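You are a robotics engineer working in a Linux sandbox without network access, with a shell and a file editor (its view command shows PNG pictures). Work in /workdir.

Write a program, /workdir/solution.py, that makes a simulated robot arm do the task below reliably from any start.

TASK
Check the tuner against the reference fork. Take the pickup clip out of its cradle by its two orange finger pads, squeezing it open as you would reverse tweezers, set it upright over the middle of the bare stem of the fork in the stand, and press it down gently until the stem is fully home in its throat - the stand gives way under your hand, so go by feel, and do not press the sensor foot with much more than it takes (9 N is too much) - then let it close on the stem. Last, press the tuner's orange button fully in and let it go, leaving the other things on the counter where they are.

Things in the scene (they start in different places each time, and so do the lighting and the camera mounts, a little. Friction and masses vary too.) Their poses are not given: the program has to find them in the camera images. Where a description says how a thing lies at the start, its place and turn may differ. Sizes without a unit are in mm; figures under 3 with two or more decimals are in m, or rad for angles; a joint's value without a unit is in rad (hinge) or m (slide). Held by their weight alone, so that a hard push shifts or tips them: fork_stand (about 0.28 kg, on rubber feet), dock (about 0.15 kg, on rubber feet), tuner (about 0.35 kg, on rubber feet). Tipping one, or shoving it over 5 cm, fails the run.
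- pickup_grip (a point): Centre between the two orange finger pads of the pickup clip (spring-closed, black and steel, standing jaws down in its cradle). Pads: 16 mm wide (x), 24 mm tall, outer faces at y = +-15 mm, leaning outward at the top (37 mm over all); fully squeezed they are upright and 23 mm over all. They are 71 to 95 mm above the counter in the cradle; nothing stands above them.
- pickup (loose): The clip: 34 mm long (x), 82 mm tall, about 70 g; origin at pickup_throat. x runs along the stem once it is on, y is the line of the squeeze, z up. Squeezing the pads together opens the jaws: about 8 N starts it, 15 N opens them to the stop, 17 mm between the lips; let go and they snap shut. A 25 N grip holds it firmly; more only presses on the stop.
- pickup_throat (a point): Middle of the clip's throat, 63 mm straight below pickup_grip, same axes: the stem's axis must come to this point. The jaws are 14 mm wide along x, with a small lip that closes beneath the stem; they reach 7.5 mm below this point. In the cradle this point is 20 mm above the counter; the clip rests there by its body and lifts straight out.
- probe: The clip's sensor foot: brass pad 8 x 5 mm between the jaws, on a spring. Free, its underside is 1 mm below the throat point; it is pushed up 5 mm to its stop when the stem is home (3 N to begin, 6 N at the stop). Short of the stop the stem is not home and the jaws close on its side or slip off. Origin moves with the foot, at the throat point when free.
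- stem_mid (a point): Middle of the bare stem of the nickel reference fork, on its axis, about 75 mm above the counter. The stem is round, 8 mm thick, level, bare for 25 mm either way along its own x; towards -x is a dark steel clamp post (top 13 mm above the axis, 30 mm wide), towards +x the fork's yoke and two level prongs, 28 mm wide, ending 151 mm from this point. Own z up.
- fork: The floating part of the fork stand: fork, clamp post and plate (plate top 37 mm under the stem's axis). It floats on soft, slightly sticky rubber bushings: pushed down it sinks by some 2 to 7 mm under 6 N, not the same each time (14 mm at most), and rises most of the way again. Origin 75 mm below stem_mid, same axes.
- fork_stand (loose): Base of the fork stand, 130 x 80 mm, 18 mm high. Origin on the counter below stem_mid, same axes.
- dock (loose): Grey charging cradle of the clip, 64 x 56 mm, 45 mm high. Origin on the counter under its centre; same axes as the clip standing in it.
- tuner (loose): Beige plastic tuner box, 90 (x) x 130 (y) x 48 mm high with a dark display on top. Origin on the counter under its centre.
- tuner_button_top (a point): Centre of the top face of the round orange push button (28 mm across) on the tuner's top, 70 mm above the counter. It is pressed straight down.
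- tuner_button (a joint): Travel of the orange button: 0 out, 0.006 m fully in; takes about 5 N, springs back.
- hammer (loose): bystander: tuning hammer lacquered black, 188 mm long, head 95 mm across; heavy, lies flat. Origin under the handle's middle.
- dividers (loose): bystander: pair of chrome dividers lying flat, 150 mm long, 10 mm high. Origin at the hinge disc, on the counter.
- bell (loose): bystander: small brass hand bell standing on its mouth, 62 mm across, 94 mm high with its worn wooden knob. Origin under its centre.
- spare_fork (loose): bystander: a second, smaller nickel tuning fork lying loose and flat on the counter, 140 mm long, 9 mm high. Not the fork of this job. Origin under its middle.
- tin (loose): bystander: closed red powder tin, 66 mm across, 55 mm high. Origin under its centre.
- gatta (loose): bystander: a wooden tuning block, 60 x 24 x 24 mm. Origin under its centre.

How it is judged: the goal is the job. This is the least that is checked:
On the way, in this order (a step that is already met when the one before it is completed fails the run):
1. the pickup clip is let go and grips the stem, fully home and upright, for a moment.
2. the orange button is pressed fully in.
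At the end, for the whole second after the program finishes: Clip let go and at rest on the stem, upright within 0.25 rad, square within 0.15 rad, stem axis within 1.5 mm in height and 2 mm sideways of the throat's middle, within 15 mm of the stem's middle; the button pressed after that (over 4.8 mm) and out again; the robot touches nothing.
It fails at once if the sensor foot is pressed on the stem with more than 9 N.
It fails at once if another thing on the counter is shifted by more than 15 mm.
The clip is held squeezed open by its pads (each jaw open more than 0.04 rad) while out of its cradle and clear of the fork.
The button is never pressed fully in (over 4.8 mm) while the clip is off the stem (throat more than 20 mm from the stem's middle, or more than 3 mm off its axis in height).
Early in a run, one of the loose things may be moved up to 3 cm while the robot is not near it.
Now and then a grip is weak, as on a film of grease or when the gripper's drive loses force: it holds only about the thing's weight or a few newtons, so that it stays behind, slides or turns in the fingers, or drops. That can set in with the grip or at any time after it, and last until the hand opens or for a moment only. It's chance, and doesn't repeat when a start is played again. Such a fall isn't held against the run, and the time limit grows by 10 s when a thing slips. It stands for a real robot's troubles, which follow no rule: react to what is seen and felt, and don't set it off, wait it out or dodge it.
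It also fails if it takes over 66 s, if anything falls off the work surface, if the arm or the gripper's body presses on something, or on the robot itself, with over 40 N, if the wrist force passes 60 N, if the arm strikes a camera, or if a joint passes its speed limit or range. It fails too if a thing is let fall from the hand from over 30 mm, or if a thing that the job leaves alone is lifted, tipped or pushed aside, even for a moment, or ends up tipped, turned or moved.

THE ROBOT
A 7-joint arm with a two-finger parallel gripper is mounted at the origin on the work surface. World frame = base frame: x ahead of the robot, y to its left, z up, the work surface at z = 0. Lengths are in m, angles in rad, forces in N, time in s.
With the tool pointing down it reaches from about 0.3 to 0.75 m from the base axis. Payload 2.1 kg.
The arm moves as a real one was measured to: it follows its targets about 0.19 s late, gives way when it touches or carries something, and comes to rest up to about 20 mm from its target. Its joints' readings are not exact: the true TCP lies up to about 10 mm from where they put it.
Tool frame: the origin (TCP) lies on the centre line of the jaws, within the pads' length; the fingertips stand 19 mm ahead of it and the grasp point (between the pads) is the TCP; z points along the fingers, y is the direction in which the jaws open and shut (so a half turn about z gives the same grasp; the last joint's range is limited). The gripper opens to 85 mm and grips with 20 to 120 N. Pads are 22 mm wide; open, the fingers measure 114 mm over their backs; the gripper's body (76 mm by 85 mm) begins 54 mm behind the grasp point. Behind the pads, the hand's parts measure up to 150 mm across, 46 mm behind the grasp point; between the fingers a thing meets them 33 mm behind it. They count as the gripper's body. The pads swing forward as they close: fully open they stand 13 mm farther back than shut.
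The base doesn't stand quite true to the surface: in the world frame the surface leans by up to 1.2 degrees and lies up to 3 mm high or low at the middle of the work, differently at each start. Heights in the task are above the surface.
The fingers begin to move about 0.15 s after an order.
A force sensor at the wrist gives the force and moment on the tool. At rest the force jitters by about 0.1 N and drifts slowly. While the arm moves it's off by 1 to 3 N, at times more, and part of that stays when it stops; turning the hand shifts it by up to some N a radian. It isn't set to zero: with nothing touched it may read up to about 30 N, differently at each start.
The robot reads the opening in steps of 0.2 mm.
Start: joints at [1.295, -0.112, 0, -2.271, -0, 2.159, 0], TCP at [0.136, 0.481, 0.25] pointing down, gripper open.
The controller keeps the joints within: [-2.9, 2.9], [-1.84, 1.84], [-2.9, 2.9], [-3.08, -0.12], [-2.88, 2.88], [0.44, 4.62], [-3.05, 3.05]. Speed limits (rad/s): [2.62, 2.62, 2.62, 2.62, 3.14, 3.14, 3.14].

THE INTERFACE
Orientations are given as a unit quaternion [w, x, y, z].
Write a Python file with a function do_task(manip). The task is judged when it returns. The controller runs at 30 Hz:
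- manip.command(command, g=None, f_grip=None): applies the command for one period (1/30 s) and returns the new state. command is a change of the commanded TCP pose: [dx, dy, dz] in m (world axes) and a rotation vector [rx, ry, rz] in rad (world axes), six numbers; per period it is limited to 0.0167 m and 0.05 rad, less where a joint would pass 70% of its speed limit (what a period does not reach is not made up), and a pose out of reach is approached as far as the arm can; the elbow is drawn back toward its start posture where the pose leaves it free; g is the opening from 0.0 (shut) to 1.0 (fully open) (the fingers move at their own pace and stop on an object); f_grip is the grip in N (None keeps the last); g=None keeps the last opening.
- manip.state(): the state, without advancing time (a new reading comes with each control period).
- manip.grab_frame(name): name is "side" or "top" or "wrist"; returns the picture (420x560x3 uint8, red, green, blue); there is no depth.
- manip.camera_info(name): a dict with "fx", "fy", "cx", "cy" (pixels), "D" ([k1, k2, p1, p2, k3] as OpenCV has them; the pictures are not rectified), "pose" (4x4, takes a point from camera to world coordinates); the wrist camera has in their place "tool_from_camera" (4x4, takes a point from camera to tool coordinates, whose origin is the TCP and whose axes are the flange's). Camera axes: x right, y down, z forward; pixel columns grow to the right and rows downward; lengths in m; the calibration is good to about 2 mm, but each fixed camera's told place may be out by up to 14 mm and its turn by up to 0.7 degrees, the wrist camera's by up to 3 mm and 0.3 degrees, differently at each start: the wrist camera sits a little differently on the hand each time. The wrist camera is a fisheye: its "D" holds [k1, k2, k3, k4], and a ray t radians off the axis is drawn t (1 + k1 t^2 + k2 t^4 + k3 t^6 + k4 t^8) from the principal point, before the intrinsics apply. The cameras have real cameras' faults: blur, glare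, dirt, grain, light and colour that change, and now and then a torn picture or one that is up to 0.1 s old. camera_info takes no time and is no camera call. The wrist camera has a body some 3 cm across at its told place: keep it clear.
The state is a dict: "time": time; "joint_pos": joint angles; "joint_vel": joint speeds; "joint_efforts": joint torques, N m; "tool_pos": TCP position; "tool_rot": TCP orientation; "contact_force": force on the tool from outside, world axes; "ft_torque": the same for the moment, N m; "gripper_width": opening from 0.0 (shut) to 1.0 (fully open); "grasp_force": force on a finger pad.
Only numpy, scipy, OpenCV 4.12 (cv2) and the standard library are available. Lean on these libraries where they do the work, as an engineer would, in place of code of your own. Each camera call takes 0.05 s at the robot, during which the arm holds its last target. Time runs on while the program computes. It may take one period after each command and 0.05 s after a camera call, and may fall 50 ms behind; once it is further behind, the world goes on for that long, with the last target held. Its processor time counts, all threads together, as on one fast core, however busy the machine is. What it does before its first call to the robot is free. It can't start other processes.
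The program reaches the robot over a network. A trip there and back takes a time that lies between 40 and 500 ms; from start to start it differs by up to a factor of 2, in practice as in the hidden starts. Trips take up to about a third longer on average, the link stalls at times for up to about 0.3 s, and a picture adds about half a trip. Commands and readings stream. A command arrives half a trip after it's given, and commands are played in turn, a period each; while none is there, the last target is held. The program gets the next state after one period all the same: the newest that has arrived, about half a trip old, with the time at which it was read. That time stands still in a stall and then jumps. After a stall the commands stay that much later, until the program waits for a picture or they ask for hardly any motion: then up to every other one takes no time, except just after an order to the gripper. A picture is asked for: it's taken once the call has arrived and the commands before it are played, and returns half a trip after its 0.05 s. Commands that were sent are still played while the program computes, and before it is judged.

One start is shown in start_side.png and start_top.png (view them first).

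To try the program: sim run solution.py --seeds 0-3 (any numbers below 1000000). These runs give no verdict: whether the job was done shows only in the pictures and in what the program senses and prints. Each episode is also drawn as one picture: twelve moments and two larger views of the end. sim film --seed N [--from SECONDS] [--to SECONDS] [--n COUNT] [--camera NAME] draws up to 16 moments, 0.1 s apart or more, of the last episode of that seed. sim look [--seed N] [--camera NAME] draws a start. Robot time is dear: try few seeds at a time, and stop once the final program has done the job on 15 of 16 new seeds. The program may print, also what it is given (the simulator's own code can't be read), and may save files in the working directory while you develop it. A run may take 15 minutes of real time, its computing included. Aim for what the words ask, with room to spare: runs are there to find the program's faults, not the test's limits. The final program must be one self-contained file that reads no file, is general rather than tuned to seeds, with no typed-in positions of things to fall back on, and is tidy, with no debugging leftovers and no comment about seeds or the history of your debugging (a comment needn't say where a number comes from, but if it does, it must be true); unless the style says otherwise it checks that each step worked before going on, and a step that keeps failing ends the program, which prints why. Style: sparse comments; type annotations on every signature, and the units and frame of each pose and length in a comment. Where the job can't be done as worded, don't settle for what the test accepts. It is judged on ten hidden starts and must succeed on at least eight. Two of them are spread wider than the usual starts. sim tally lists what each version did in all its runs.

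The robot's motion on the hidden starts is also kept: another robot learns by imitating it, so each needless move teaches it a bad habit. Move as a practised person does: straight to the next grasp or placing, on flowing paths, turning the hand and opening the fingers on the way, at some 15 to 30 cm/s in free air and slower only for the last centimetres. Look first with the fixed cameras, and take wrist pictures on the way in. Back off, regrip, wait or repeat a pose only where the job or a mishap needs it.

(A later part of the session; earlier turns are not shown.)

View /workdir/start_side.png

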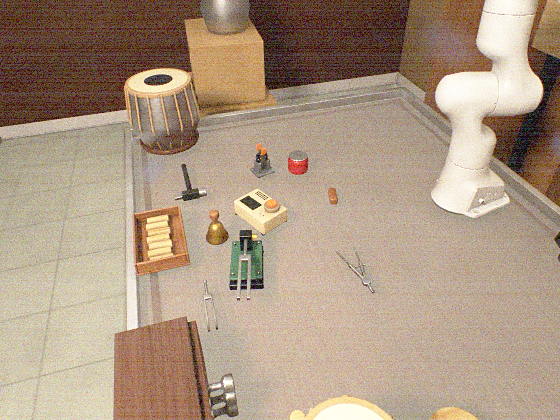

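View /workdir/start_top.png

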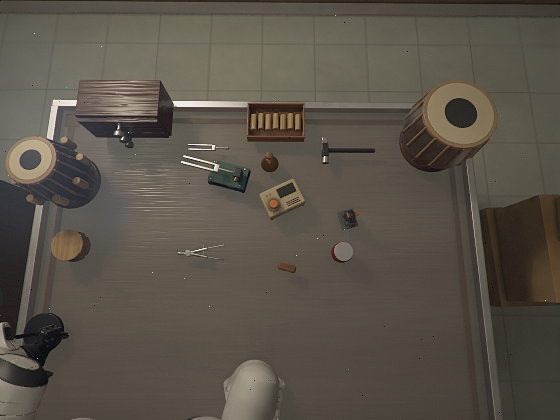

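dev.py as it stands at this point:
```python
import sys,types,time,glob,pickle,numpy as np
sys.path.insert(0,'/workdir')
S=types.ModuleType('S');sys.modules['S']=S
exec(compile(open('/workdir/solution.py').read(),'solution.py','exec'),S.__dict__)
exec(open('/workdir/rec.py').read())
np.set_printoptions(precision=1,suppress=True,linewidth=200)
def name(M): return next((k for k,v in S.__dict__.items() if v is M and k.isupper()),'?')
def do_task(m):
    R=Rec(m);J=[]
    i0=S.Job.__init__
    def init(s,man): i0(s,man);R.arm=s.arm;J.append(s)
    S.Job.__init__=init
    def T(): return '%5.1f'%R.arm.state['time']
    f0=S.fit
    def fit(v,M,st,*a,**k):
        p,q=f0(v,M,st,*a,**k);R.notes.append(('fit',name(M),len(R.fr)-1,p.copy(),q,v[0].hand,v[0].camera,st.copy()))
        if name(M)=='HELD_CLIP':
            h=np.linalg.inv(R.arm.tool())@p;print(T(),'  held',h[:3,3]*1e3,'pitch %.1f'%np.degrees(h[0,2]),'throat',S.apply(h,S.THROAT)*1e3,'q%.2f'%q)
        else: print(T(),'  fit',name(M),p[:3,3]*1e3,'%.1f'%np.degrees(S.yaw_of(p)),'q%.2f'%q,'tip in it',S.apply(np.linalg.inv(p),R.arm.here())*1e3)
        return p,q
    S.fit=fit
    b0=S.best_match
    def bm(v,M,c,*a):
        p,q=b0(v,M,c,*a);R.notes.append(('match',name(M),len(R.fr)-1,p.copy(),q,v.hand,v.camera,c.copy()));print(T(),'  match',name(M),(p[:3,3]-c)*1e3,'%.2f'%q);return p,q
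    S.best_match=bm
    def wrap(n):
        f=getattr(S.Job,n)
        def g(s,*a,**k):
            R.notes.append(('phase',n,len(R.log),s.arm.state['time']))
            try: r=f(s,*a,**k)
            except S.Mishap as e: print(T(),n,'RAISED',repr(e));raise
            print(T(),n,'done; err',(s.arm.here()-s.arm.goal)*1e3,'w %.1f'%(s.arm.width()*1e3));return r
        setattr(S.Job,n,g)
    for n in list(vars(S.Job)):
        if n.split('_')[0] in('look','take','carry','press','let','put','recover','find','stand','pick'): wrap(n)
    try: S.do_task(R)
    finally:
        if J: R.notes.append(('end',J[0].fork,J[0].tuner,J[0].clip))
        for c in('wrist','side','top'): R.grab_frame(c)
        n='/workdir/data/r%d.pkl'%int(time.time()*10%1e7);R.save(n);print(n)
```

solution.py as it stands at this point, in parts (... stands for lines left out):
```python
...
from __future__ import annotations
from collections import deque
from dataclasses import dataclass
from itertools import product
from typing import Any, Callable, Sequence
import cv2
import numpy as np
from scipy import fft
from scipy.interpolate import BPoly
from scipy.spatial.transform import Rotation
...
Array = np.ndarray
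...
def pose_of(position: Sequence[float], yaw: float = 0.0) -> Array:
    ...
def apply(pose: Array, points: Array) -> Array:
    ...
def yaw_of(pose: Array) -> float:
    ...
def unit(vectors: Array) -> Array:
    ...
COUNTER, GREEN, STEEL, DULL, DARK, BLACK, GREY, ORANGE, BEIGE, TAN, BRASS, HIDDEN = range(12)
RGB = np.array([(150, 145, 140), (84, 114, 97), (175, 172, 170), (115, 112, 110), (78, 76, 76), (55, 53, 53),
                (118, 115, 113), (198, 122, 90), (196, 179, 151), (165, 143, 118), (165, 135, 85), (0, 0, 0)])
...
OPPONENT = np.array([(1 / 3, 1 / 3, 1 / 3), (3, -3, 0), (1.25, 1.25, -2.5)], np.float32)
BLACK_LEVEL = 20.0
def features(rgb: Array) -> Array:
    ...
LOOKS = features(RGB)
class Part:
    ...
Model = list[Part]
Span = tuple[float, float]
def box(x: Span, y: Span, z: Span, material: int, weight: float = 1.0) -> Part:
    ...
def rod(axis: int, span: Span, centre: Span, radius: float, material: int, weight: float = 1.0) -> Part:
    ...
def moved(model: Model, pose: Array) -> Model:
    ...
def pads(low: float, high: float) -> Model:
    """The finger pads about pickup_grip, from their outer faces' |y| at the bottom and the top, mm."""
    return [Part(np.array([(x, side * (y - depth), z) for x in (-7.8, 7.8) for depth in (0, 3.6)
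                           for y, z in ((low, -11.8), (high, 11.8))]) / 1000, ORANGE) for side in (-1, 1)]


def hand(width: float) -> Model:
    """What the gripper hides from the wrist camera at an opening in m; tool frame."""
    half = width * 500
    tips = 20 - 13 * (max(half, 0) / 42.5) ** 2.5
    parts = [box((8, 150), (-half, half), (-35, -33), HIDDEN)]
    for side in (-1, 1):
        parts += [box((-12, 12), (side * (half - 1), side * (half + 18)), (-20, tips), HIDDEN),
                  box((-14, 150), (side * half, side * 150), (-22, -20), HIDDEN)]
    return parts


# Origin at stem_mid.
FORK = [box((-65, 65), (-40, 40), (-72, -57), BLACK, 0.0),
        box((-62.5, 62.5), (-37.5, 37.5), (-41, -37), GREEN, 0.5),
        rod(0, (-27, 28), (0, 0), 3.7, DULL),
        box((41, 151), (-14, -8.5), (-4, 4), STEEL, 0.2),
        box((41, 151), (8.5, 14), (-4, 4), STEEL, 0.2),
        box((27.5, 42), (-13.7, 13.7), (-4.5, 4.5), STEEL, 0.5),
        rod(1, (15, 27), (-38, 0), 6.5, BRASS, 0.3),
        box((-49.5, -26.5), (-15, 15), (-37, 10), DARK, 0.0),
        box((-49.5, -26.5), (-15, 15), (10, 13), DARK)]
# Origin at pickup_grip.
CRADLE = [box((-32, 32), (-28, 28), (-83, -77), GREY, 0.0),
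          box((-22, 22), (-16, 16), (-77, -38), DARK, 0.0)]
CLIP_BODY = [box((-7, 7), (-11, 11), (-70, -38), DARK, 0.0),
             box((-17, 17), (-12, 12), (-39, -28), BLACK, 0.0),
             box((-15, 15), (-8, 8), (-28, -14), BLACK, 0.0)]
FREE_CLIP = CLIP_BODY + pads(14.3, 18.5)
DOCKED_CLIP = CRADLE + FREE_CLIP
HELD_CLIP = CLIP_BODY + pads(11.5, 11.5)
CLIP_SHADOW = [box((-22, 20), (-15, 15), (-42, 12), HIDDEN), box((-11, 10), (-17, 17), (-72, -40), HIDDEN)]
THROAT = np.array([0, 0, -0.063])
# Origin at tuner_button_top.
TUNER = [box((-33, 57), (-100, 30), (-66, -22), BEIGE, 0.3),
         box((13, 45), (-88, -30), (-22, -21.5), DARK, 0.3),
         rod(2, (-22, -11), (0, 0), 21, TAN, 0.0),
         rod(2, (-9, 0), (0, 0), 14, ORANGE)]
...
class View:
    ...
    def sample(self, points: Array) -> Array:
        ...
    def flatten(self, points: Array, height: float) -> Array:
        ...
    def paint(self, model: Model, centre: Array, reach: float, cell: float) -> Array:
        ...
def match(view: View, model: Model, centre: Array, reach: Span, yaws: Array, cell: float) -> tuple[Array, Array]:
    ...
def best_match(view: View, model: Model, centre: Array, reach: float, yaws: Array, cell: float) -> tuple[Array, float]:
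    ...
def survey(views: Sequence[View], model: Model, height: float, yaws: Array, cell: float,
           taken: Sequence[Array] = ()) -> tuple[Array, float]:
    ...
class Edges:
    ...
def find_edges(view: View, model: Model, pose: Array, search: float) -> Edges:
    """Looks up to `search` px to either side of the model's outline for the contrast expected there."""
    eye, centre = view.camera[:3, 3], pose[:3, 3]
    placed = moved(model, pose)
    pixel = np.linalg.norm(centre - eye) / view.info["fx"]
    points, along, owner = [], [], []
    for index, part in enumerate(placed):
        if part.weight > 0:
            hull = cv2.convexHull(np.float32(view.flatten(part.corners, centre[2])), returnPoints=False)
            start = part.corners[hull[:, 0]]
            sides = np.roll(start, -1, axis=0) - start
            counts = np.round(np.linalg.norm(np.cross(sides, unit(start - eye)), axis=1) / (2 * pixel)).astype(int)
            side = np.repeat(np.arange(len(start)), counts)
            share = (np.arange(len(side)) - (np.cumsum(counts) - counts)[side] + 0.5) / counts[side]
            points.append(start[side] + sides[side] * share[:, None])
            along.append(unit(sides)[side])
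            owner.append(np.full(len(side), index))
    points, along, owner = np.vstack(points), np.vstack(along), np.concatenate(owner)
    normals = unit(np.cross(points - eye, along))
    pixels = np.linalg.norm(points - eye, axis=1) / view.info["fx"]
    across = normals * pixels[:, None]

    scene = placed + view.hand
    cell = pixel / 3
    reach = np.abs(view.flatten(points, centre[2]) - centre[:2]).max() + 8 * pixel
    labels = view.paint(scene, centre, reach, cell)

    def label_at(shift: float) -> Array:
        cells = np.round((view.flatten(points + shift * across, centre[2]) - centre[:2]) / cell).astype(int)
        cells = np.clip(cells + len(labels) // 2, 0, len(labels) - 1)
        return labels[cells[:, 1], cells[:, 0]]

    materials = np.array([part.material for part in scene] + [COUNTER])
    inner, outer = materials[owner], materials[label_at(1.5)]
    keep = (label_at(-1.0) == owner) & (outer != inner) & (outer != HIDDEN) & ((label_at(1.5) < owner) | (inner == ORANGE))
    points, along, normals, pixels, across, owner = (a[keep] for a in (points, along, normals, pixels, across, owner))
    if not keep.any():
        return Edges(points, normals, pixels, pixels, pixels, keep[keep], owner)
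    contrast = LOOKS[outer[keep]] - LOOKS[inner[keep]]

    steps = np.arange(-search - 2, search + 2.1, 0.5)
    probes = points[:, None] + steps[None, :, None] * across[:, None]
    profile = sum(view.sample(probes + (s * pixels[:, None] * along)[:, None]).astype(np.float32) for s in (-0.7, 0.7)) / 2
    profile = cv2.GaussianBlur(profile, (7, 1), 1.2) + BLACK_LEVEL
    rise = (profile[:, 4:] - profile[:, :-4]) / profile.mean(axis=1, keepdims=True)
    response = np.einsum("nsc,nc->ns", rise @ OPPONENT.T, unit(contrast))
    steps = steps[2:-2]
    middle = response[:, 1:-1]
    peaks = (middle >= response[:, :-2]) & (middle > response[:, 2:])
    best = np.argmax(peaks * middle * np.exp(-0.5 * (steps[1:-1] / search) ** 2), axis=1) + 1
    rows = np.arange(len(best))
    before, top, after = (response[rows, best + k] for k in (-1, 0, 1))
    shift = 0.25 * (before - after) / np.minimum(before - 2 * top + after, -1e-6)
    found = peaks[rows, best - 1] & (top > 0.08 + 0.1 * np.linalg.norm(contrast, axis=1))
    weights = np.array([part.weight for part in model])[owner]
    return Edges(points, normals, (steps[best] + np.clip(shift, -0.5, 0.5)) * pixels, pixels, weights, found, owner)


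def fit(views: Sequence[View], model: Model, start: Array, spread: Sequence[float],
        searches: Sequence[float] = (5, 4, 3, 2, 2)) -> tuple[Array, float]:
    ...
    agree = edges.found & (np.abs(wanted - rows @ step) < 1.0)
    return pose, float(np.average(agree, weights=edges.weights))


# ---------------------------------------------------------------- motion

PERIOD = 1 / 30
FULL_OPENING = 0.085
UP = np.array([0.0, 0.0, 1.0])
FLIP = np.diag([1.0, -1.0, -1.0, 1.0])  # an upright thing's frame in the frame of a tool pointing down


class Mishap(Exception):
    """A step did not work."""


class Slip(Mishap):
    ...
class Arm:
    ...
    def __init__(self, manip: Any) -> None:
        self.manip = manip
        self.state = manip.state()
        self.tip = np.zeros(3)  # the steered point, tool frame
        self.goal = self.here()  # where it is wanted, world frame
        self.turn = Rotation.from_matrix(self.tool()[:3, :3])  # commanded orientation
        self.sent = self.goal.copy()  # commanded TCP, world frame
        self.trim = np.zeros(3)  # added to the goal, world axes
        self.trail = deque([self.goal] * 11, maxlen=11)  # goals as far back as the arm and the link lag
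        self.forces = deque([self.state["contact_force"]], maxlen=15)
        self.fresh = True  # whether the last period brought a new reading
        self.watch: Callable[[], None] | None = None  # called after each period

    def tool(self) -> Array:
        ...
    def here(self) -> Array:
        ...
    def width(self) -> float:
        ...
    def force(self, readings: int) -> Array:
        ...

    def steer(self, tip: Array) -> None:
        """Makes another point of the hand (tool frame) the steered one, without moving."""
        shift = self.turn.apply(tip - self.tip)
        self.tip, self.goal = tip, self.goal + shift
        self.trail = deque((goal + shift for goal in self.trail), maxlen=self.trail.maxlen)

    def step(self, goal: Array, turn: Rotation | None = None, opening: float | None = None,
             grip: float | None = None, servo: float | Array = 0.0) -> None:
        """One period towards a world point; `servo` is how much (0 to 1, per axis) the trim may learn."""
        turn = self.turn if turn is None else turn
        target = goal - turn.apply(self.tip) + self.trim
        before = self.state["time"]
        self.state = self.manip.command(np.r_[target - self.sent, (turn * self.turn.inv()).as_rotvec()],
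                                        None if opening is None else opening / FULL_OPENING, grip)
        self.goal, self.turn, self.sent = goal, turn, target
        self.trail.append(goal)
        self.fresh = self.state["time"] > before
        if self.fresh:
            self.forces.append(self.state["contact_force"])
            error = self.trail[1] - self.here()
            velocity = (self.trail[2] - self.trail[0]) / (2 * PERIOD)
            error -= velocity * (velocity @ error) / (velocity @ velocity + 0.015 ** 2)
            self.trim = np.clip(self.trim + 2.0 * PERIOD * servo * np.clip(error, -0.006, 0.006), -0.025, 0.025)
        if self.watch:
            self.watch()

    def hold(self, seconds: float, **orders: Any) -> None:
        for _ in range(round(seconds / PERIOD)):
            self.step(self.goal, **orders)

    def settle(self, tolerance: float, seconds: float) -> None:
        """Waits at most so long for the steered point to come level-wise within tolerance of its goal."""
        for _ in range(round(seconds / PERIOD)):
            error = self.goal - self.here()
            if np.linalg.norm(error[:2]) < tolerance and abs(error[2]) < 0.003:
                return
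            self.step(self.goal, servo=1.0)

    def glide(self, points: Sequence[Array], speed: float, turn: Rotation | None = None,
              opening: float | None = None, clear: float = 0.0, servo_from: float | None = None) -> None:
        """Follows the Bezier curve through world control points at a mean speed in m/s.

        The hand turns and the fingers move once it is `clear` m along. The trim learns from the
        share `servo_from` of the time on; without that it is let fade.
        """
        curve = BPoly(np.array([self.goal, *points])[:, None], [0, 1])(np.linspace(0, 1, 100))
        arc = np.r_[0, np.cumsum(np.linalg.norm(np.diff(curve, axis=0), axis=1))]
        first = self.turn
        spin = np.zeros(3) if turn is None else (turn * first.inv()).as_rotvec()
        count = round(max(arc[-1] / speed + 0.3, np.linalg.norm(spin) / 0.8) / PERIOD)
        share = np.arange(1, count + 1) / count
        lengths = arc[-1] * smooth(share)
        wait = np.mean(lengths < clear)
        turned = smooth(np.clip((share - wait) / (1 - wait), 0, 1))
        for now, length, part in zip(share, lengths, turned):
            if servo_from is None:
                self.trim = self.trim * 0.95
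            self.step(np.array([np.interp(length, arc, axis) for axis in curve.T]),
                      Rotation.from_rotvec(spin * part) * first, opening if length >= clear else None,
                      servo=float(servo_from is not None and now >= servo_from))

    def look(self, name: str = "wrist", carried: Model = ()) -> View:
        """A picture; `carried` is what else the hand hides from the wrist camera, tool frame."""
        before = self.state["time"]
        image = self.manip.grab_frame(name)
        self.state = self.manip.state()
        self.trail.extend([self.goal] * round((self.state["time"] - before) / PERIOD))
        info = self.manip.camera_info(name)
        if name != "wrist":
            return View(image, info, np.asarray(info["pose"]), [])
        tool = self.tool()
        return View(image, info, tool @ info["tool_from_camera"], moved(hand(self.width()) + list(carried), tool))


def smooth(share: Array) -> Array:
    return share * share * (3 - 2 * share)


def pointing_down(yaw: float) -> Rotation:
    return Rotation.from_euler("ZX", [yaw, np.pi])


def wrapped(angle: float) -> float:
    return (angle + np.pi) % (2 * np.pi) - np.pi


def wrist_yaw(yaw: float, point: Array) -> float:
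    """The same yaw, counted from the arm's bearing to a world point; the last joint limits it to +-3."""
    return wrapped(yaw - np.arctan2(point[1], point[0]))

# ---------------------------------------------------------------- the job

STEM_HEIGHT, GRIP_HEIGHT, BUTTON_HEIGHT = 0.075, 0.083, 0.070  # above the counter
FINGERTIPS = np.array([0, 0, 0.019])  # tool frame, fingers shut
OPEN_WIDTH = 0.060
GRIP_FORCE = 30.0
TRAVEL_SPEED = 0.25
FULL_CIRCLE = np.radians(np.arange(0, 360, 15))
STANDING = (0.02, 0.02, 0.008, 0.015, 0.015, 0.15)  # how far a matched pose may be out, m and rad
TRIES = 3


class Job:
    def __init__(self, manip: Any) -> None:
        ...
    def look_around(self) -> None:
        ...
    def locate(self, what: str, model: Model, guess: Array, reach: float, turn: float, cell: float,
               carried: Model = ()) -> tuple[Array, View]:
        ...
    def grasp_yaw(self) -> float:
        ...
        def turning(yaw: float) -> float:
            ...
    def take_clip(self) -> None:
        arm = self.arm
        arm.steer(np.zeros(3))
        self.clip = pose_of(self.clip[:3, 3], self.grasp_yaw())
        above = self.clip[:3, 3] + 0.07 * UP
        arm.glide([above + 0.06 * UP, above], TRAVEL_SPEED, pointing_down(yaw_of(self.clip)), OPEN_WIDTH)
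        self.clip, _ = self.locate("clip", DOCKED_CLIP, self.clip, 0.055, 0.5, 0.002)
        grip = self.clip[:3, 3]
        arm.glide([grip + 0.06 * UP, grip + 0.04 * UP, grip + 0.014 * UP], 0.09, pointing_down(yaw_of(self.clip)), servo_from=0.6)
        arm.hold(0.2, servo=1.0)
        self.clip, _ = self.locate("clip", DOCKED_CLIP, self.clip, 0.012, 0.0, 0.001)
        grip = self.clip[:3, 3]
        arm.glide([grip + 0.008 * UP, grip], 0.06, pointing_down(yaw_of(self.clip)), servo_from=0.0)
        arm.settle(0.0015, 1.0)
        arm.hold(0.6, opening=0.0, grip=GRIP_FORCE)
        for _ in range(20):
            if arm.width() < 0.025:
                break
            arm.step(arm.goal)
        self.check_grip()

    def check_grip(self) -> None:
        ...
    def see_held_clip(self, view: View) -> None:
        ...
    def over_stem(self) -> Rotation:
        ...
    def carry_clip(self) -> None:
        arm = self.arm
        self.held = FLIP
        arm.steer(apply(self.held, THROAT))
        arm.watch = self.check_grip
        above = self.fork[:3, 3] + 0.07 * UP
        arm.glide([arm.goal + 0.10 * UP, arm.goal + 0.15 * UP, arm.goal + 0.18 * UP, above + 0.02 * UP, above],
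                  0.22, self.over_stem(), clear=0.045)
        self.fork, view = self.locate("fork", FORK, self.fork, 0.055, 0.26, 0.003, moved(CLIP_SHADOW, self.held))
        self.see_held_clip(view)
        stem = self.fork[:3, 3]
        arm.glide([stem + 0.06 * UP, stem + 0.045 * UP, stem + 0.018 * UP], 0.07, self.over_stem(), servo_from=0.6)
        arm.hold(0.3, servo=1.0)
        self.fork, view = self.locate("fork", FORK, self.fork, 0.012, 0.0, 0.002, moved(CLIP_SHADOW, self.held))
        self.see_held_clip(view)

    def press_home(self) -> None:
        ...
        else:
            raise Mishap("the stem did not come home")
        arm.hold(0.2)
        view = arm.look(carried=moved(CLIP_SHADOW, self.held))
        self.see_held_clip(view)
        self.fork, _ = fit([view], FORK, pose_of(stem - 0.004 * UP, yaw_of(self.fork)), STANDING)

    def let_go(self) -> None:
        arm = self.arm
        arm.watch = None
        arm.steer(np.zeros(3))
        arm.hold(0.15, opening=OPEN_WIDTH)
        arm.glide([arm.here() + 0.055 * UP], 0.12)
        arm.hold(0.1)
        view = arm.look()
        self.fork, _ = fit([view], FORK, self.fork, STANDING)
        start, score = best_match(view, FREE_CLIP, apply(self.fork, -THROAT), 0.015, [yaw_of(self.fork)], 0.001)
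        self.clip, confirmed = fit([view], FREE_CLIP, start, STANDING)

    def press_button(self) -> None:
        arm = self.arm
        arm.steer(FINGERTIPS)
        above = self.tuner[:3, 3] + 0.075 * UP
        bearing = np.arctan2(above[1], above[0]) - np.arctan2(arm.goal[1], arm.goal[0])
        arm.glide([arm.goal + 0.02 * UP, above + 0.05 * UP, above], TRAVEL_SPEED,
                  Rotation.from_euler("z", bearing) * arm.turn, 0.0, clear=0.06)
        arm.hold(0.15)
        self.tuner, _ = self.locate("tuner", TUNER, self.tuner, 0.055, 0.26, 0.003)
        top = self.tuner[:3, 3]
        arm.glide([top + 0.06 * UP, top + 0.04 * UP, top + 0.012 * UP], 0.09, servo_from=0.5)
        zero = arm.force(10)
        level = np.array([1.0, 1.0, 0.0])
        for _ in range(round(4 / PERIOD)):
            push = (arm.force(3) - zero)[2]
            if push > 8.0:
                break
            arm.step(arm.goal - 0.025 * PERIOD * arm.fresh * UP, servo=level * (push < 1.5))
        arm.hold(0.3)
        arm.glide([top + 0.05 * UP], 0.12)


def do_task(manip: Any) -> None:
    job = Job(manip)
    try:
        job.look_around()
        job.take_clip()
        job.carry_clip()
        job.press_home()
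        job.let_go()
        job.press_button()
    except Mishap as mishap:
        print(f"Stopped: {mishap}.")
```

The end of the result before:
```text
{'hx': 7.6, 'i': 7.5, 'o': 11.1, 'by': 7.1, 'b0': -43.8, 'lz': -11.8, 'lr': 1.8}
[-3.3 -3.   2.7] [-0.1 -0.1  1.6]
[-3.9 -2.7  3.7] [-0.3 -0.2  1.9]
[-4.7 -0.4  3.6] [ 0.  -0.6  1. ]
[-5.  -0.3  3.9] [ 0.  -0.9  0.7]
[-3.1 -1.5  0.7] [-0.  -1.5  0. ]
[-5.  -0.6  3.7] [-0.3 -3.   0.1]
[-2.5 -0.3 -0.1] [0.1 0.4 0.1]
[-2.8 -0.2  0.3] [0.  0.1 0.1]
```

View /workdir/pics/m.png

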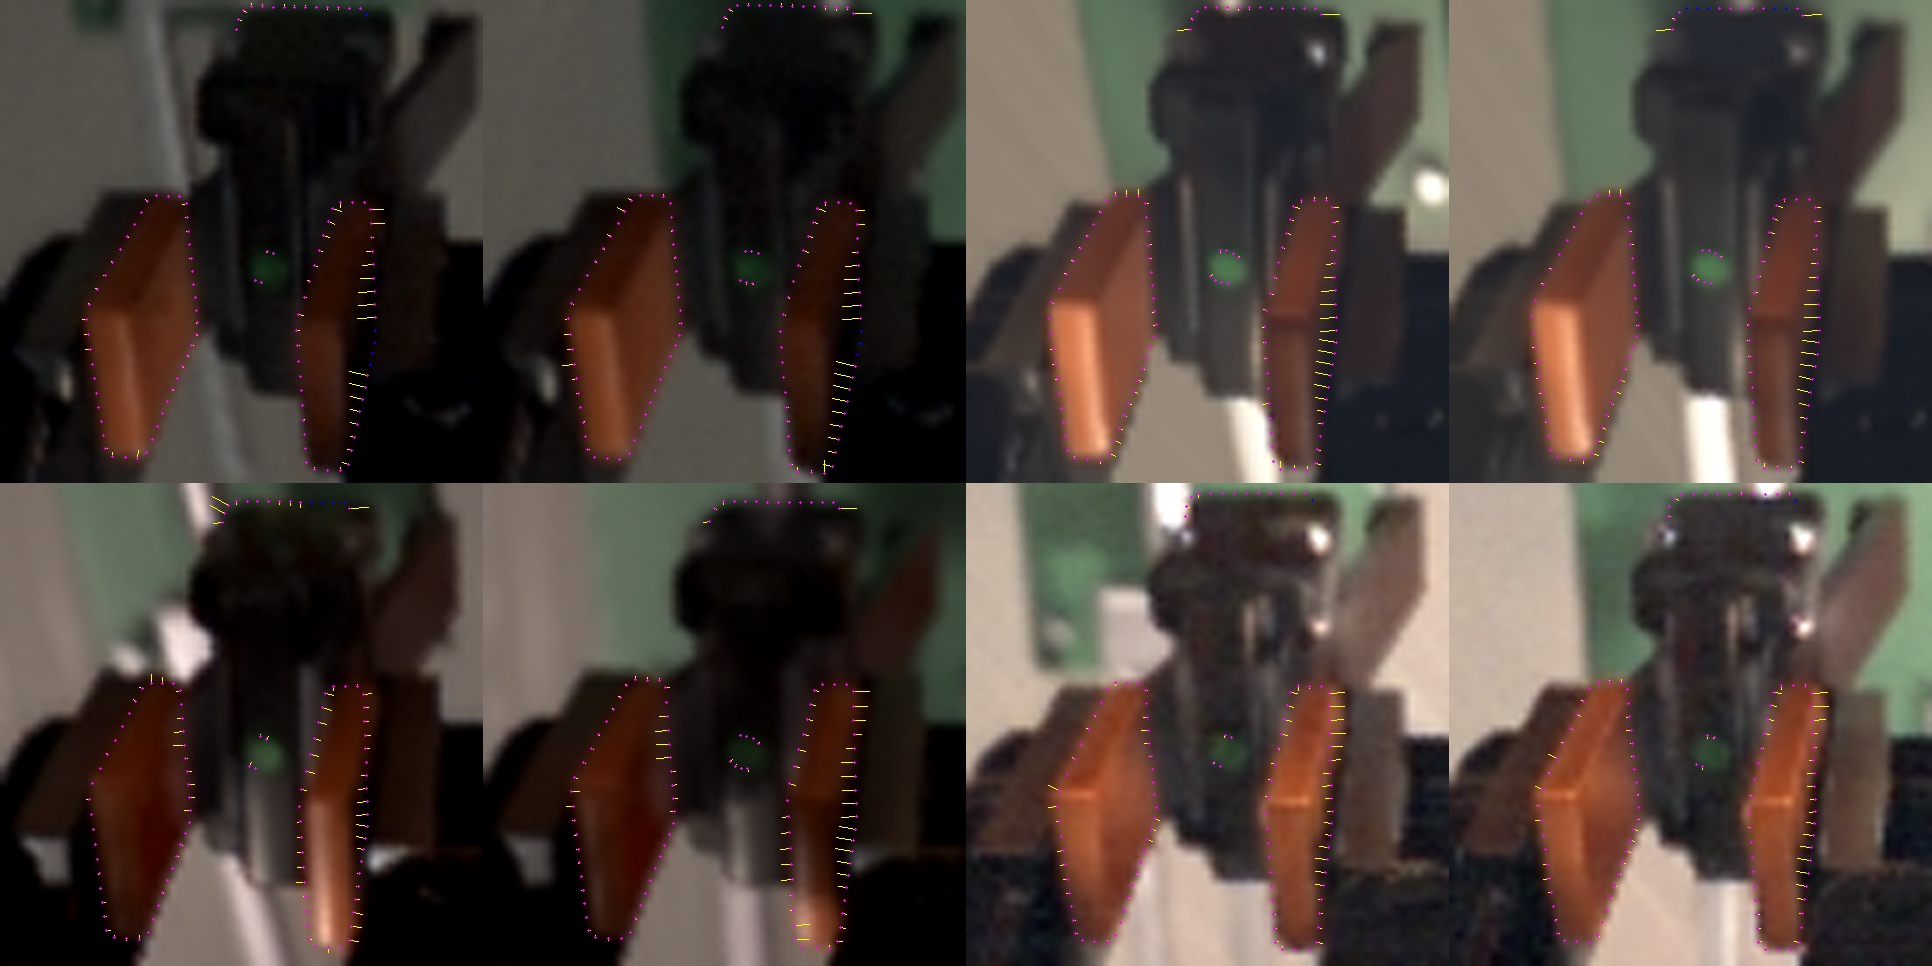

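```bash
cd /workdir; python3 - <<'E'
s=open('solution.py').read()
def rep(a,b):
    global s
    assert s.count(a)==1,(a,s.count(a));s=s.replace(a,b)
def cut(a,b,new):
    global s
    i=s.index(a);j=s.index(b,i);s=s[:i]+new+s[j:]
rep("for x in (-7.8, 7.8)","for x in (-7.6, 7.6)")
cut("CLIP_BODY = ","CLIP_SHADOW",'''CLIP_BODY = [box((-7, 7), (-9, 9), (-70, -38), DARK, 0.0),
             box((-17, 17), (-7, 7), (-44, -38), BLACK, 0.0),
             box((-16, 16), (-12, 12), (-38, -24), BLACK, 0.0),
             box((-15, 15), (-8, 8), (-28, -13), BLACK, 0.0)]
LAMP = rod(2, (-12.3, -11.8), (0, 0), 1.8, GREEN, 2.0)
FREE_CLIP = CLIP_BODY + [LAMP] + pads(14.0, 18.1)
DOCKED_CLIP = CRADLE + FREE_CLIP
HELD_CLIP = ([box((-7, 7), (-18, 18), (-71, -38), HIDDEN), box((-17, 17), (-7, 7), (-44, -38), BLACK, 0.5)]
             + CLIP_BODY[2:] + [box((-14, 14), (-22, -11.1), (-22, 20), BLACK, 0.0), LAMP]
             + pads(11.1, 11.1) + [box((-14, 14), (11.1, 22), (-22, 20), HIDDEN)])
''')
rep("        if part.weight > 0:","        if part.weight > 0 and part.material != HIDDEN:")
cut("    def step(self, goal","    def hold(",'''    def rebase(self) -> None:
        """Takes the whole error of the resting arm into the trim, without moving."""
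        error = self.goal - self.here()
        self.trim, self.goal = self.trim + error, self.goal - error
        self.trail.extend([self.goal] * len(self.trail))

    def step(self, goal: Array, turn: Rotation | None = None, opening: float | None = None,
             grip: float | None = None, servo: bool = False) -> None:
        """One period towards a world point; with `servo` the trim learns the sideways error."""
        turn = self.turn if turn is None else turn
        target = goal - turn.apply(self.tip) + self.trim
        before = self.state["time"]
        self.state = self.manip.command(np.r_[target - self.sent, (turn * self.turn.inv()).as_rotvec()],
                                        None if opening is None else opening / FULL_OPENING, grip)
        self.goal, self.turn, self.sent = goal, turn, target
        self.trail.append(goal)
        self.fresh = self.state["time"] > before
        if self.fresh:
            self.forces.append(self.state["contact_force"])
            if servo:
                error = np.clip(self.trail[0] - self.here(), -0.004, 0.004) * LEVEL
                self.trim = np.clip(self.trim + 2.0 * PERIOD * error, -0.03, 0.03)
        if self.watch:
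            self.watch()

''')
rep("deque([self.goal] * 11, maxlen=11)","deque([self.goal] * 10, maxlen=10)")
rep("UP = np.array([0.0, 0.0, 1.0])\n","UP = np.array([0.0, 0.0, 1.0])\nLEVEL = np.array([1.0, 1.0, 0.0])\n")
cut("    def settle(","def smooth(",'''    def glide(self, points: Sequence[Array], speed: float, turn: Rotation | None = None,
              opening: float | None = None, clear: float = 0.0) -> None:
        """Follows the Bezier curve through world control points at a mean speed in m/s, as the trim fades.

        The hand turns and the fingers move once it is `clear` m along.
        """
        curve = BPoly(np.array([self.goal, *points])[:, None], [0, 1])(np.linspace(0, 1, 100))
        arc = np.r_[0, np.cumsum(np.linalg.norm(np.diff(curve, axis=0), axis=1))]
        first = self.turn
        spin = np.zeros(3) if turn is None else (turn * first.inv()).as_rotvec()
        count = round(max(arc[-1] / speed + 0.3, np.linalg.norm(spin) / 0.7) / PERIOD)
        share = np.arange(1, count + 1) / count
        lengths = arc[-1] * smooth(share)
        wait = np.mean(lengths < clear)
        turned = smooth(np.clip((share - wait) / (1 - wait), 0, 1))
        for length, part in zip(lengths, turned):
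            self.trim = self.trim * 0.93
            self.step(np.array([np.interp(length, arc, axis) for axis in curve.T]),
                      Rotation.from_rotvec(spin * part) * first, opening if length >= clear else None)

    def descend(self, point: Array, turn: Rotation | None = None) -> None:
        """Comes down to a world point from a little further out, and to rest.

        On that slant no large joint turns back, so none sticks in the last centimetres.
        """
        slant = (self.goal - point)[2] * (UP + 0.25 * outward(point))
        self.glide([point + share * slant for share in (0.9, 0.75, 0.5, 0.0)], 0.09, turn)
        self.hold(0.25)

    def creep(self, point: Array, drop: float) -> None:
        """One period in which the goal sinks by `drop` and draws in over a world point."""
        gap = (point - self.goal) * LEVEL
        gap *= min(0.25, 0.015 * PERIOD / max(np.linalg.norm(gap), 1e-9))
        self.step(self.goal + gap - drop * UP, servo=np.linalg.norm((self.trail[0] - point)[:2]) < 0.001)

    def look(self, name: str = "wrist", carried: Model = ()) -> View:
        """A picture; `carried` is what else the hand hides from the wrist camera, tool frame."""
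        before, earlier = self.state["time"], self.tool()
        image = self.manip.grab_frame(name)
        self.state = self.manip.state()
        waited = max(self.state["time"] - before, PICTURE_AGE)
        self.trail.extend([self.goal] * round(waited / PERIOD))
        info = self.manip.camera_info(name)
        if name != "wrist":
            return View(image, info, np.asarray(info["pose"]), [])
        tool = self.tool()
        tool[:3, 3] += (earlier - tool)[:3, 3] * PICTURE_AGE / waited
        return View(image, info, tool @ info["tool_from_camera"], moved(hand(self.width()) + list(carried), tool))


def outward(point: Array) -> Array:
    """Level unit vector from the base axis towards a world point."""
    return unit(point * LEVEL)


def lookout(pose: Array, height: float) -> Array:
    """World point from which a thing is first looked at and then approached."""
    return pose[:3, 3] + height * (UP + 0.25 * outward(pose[:3, 3]))


''')
rep("FULL_OPENING = 0.085\n","PICTURE_AGE = 0.06  # how much older a picture is than the state that comes with it\nFULL_OPENING = 0.085\n")
cut("        above = self.clip[:3, 3] + 0.07","        arm.hold(0.6, opening",'''        above = lookout(self.clip, 0.08)
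        arm.glide([above + 0.06 * UP, above], TRAVEL_SPEED, pointing_down(yaw_of(self.clip)), OPEN_WIDTH)
        self.clip, _ = self.locate("clip", DOCKED_CLIP, self.clip, 0.055, 0.5, 0.002)
        arm.descend(self.clip[:3, 3] + 0.018 * UP, pointing_down(yaw_of(self.clip)))
        self.clip, _ = self.locate("clip", DOCKED_CLIP, self.clip, 0.012, 0.0, 0.001)
        arm.rebase()
        grip = self.clip[:3, 3]
        for _ in range(round(2.5 / PERIOD)):
            error = arm.here() - grip
            if np.linalg.norm(error[:2]) < 0.002 and error[2] < 0.004:
                break
            arm.creep(grip, np.clip(0.2 * (arm.goal - grip)[2], 0, 0.04 * PERIOD) + 0.003 * PERIOD * (error[2] > 0.004))
''')
cut("        above = self.fork[:3, 3] + 0.07","    def let_go",'''        above = lookout(self.fork, 0.09)
        arm.glide([arm.goal + 0.10 * UP, arm.goal + 0.15 * UP, arm.goal + 0.18 * UP, above + 0.01 * UP, above],
                  0.22, self.over_stem(), clear=0.045)
        self.fork, view = self.locate("fork", FORK, self.fork, 0.055, 0.26, 0.003, moved(CLIP_SHADOW, self.held))
        self.see_held_clip(view)
        stem = self.fork[:3, 3]
        arm.descend(stem + 0.024 * UP + 0.004 * outward(stem), self.over_stem())
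        self.fork, view = self.locate("fork", FORK, self.fork, 0.012, 0.0, 0.002, moved(CLIP_SHADOW, self.held))
        self.see_held_clip(view)
        arm.rebase()

    def press_home(self) -> None:
        arm = self.arm
        stem = self.fork[:3, 3]
        zero = arm.force(4)
        for _ in range(round(10 / PERIOD)):
            push = (arm.force(3) - zero)[2]
            if push > 7.0:
                break
            offset = apply(np.linalg.inv(self.fork), arm.here())
            if offset[2] > 0.010 and push < 0.6:
                zero = arm.force(12)
            drop = np.clip(0.002 * (8.0 - push), 0, 0.013) * PERIOD * arm.fresh
            if push > 0.7:
                arm.trim = arm.trim - 0.2 * drop * outward(stem)  # the loaded arm yields outward
            elif 0.010 < offset[2] < 0.018 and abs(offset[1]) > 0.003:
                drop /= 4
            arm.creep(stem, drop)
        else:
            raise Mishap("the stem did not come home")
        arm.hold(0.1)
        view = arm.look(carried=moved(CLIP_SHADOW, self.held))
        self.see_held_clip(view)
        self.fork, _ = fit([view], FORK, pose_of(stem - 0.004 * UP, yaw_of(self.fork)), STANDING)

''')
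cut("        above = self.tuner[:3, 3] + 0.075","def do_task",'''        above = lookout(self.tuner, 0.075)
        bearing = np.arctan2(above[1], above[0]) - np.arctan2(arm.goal[1], arm.goal[0])
        arm.glide([arm.goal + 0.02 * UP, above + 0.05 * UP, above], TRAVEL_SPEED,
                  Rotation.from_euler("z", bearing) * arm.turn, 0.0, clear=0.06)
        arm.hold(0.15)
        self.tuner, _ = self.locate("tuner", TUNER, self.tuner, 0.055, 0.26, 0.003)
        top = self.tuner[:3, 3]
        arm.descend(top + 0.015 * UP)
        arm.rebase()
        zero = arm.force(4)
        for _ in range(round(4 / PERIOD)):
            push = (arm.force(3) - zero)[2]
            if push > 8.0:
                break
            arm.creep(top, 0.025 * PERIOD * arm.fresh)
        arm.hold(0.2)
        arm.glide([top + 0.05 * UP], 0.12)


''')
open('solution.py','w').write(s)
d=open('dev.py').read()
d=d.replace("    try: S.do_task(R)",'''    def scan(s):
        a=s.arm;stem=s.fork[:3,3].copy();lat=s.fork[:3,1]*S.LEVEL;R.notes.append(('scan0',len(R.log),s.fork.copy(),s.held.copy()))
        for k in range(75): a.creep(stem,np.clip(.15*(a.goal[2]-stem[2]-.0075),0,.0004))
        a.hold(.3);z=a.force(10);inv=np.linalg.inv(s.fork);print('start',S.apply(inv,a.here())*1e3,a.force(3)-z)
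        for sg in(1,-1):
            for k in range(200):
                a.step(a.goal+sg*lat*.005/30)
                if -sg*(a.force(3)-z)@lat>.9: break
            a.hold(.2);v=a.look(carried=S.moved(S.CLIP_SHADOW,s.held));print('touch',sg,S.apply(inv,a.here())*1e3,a.force(5)-z);s.see_held_clip(v);S.fit([v],S.FORK,s.fork,S.STANDING)
        for k in range(60): a.creep(stem,0)
    ph=S.Job.press_home
    def ph2(s): scan(s);ph(s)
    S.Job.press_home=ph2
    S.Job.press_button=lambda s:None
    try: S.do_task(R)''')
open('scan.py','w').write(d)
E
sim run scan.py --seeds 1-3 | grep -v picture
```

```text
seed 1: ran (33.44 s, 0.23 s of it while the program computed)
  peaks (forces smoothed over 0.04 s; joint_speed as a share of its limit): {'wrist_N': 8.86, 'joint_speed': 0.28}
  printed:
      0.3 look_around done; err [0. 0. 0.] w 85.1
      4.5   match DOCKED_CLIP [ 10. -20.   0.] 0.93
      4.5   fit DOCKED_CLIP [ 459.6 -292.6   84.6] 5.7 q0.89 tip in it [ 1.  12.8 80.4]
      6.0   match DOCKED_CLIP [2. 3. 0.] 0.90
      6.0   fit DOCKED_CLIP [ 460.4 -289.7   86.6] 7.0 q0.82 tip in it [-1.7 -0.9 15. ]
      7.3 take_clip done; err [1.9 0.2 3.6] w 21.9
     10.4   match FORK [ 39. -18.   0.] 0.84
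     10.4   fit FORK [536.6  51.7  79.6] 119.7 q0.94 tip in it [34.3 14.2 83.5]
     10.4   held [-3.4  0.5 -0.2] pitch -0.6 throat [-2.8  0.6 62.7] q0.94
     12.2   match FORK [-2. -2.  0.] 0.57
     12.2   fit FORK [534.8  50.5  79.4] 118.2 q0.88 tip in it [ 3.5 -3.9 22.1]
     12.2   held [-0.7  2.5  0.5] pitch -0.6 throat [-0.   2.7 63.5] q0.95
     12.2 carry_clip done; err [0. 0. 0.] w 21.9
    start [-0.4  0.1  9.3] [ 0.  0. -0.]
    touch 1 [-3.1  4.8  3.7] [0.9 0.7 0.2]
     17.9   held [-1.   2.5  0.2] pitch -0.9 throat [-0.   2.8 63.2] q0.94
     17.9   fit FORK [533.4  50.9  79.1] 118.1 q0.85 tip in it [-4.1  3.7  4.3]
    touch -1 [-0.3 -5.6  6.5] [-1.4 -0.5  0.7]
     23.4   held [-1.   2.4  0.1] pitch -0.7 throat [-0.2  2.7 63.1] q0.95
     23.4   fit FORK [533.9  51.4  77. ] 118.5 q0.82 tip in it [-1.8 -5.9  8.9]
     30.1   held [-1.   2.5  0.1] pitch -0.8 throat [-0.1  2.9 63.1] q0.97
     30.1   fit FORK [533.2  51.2  73.8] 118.4 q0.82 tip in it [-0.7 -0.5 -1.6]
     30.1 press_home done; err [-0.8  0.1 17.5] w 21.9
     31.5   fit FORK [534.1  50.5  77.6] 118.2 q0.67 tip in it [ -3.6   2.3 106.4]
     31.5   match FREE_CLIP [ 2. -3.  0.] 0.84
     31.5   fit FREE_CLIP [535.1  49.7 138.9] 118.4 q0.85 tip in it [ 1.   1.8 45.2]
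     31.5 let_go done; err [ 1.5  0.6 -6.2] w 59.9
    /workdir/data/r2181534.pkl
seed 2: ran (34.42 s, 0.33 s of it while the program computed)
  peaks (forces smoothed over 0.04 s; joint_speed as a share of its limit): {'wrist_N': 8.7, 'joint_speed': 0.34}
  printed:
      0.4 look_around done; err [ 0. -0. -0.] w 85.1
      5.0   match DOCKED_CLIP [-18. -36.   0.] 0.85
      5.0   fit DOCKED_CLIP [ 425.1 -442.7   78.6] -28.4 q0.91 tip in it [12.9 35.8 82.8]
      6.8   match DOCKED_CLIP [1. 1. 0.] 0.89
      6.8   fit DOCKED_CLIP [ 426.1 -441.1   78.7] -29.0 q0.85 tip in it [-0.2  0.5 15.5]
      8.2 take_clip done; err [-0.1 -1.2  4.4] w 21.9
     12.2   match FORK [ 9. -3.  0.] 0.73
     12.2   fit FORK [552.2 206.7  84. ] 64.5 q0.83 tip in it [16.4 -1.5 76.8]
     12.2   held [-2.2  1.5  1.8] pitch -1.1 throat [-1.   1.5 64.8] q0.99
     13.6   match FORK [-2.  0.  0.] 0.48
     13.6   fit FORK [550.7 207.4  80.9] 64.3 q0.85 tip in it [ 2.7 -1.7 24.2]
     13.6   held [1.3 0.1 2.1] pitch -1.3 throat [ 2.7  0.2 65.1] q0.97
     13.6 carry_clip done; err [0. 0. 0.] w 21.9
    start [-0.5  0.2  9.5] [ 0. -0. -0.]
    touch 1 [3.2 5.4 6.7] [ 0.8 -0.4  0.1]
     19.5   held [1.3 0.4 2.4] pitch -1.2 throat [ 2.5  0.4 65.4] q0.95
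     19.5   fit FORK [549.3 208.3  82.6] 64.1 q0.88 tip in it [3.  3.6 4.9]
    touch -1 [-1.6 -5.3  7.2] [-1.4  0.2  0.4]
     24.7   held [1.1 0.3 2.2] pitch -1.1 throat [ 2.4  0.3 65.1] q0.96
     24.7   fit FORK [549.7 207.8  81.2] 64.1 q0.83 tip in it [-1.6 -6.2  7.1]
     31.0   held [1.2 0.3 2.1] pitch -1.2 throat [ 2.5  0.4 65.1] q0.97
     31.0   fit FORK [548.8 208.3  76.8] 64.4 q0.78 tip in it [ 0.1 -1.4 -1.9]
     31.0 press_home done; err [-0.7  0.3 15.5] w 21.9
     32.4   fit FORK [550.3 207.5  78.9] 64.2 q0.64 tip in it [ -0.8  -4.4 110.3]
     32.4   match FREE_CLIP [ 0. -3.  0.] 0.84
     32.4   fit FREE_CLIP [549.8 205.4 141.5] 64.6 q0.90 tip in it [ 1.9 -2.1 47.9]
     32.4 let_go done; err [ 3.6  0.2 -5.7] w 59.9
    /workdir/data/r2181538.pkl
seed 3: ran (33.04 s, 0.32 s of it while the program computed)
  peaks (forces smoothed over 0.04 s; joint_speed as a share of its limit): {'wrist_N': 8.18, 'joint_speed': 0.31}
  printed:
      0.3 look_around done; err [ 0. -0.  0.] w 85.1
      4.8   match DOCKED_CLIP [ 2. -2.  0.] 0.91
      4.8   fit DOCKED_CLIP [ 525.1 -367.7   82.7] -36.8 q0.93 tip in it [12.3 -2.8 79.3]
      6.3   match DOCKED_CLIP [1. 1. 0.] 0.86
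      6.3   fit DOCKED_CLIP [ 526.2 -367.    81.5] -36.5 q0.81 tip in it [-1.3  0.3 16.6]
      7.7 take_clip done; err [ 0.2 -0.7  4.1] w 21.9
     11.0   match FORK [27. -9.  0.] 0.74
     11.0   fit FORK [513.1  79.3  77.5] 95.9 q0.90 tip in it [12.1  7.  87.5]
     11.0   held [-1.2  2.2  4.1] pitch -1.8 throat [ 0.8  2.1 67.1] q0.86
     12.6   match FORK [-2.  0.  0.] 0.55
     12.6   fit FORK [511.7  79.9  76.9] 95.0 q0.92 tip in it [ 3.4 -2.3 22.7]
     12.6   held [2.3 1.3 3.9] pitch -2.1 throat [ 4.6  1.3 66.8] q0.90
     12.6 carry_clip done; err [0. 0. 0.] w 21.9
    start [-0.4 -0.4  9.3] [-0.   0.1  0. ]
    touch 1 [-0.6  4.1  3.7] [0.9 0.1 0.3]
     18.2   held [0.6 0.6 1.1] pitch -2.9 throat [ 3.8  0.6 64. ] q0.85
     18.2   fit FORK [510.6  81.1  75.8] 94.9 q0.95 tip in it [-2.9  3.5  7.5]
    touch -1 [-2.2 -7.   9.4] [-1.2 -0.1  0.9]
     23.5   held [-0.7  0.  -0.9] pitch -3.9 throat [ 3.6  0.1 61.9] q0.87
     23.5   fit FORK [510.8  80.8  75.2] 95.2 q0.98 tip in it [-3.6 -7.7 13. ]
     29.9   held [-1.1 -0.2 -1.6] pitch -4.3 throat [ 3.6 -0.  61.2] q0.87
     29.9   fit FORK [510.6  81.2  70.6] 95.0 q0.89 tip in it [-1.1 -0.4  2.8]
     29.9 press_home done; err [-0.6  0.3 14.9] w 21.9
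     31.2   fit FORK [511.5  80.3  73.5] 94.6 q0.72 tip in it [ -6.   -6.6 109.7]
     31.2   match FREE_CLIP [ 4. -4.  0.] 0.80
     31.2   fit FREE_CLIP [512.2  76.3 137.9] 94.3 q0.82 tip in it [ 0.7 -1.6 45.5]
     31.2 let_go done; err [ 2.2  0.8 -6.2] w 59.9
    /workdir/data/r2181484.pkl
3 run
```

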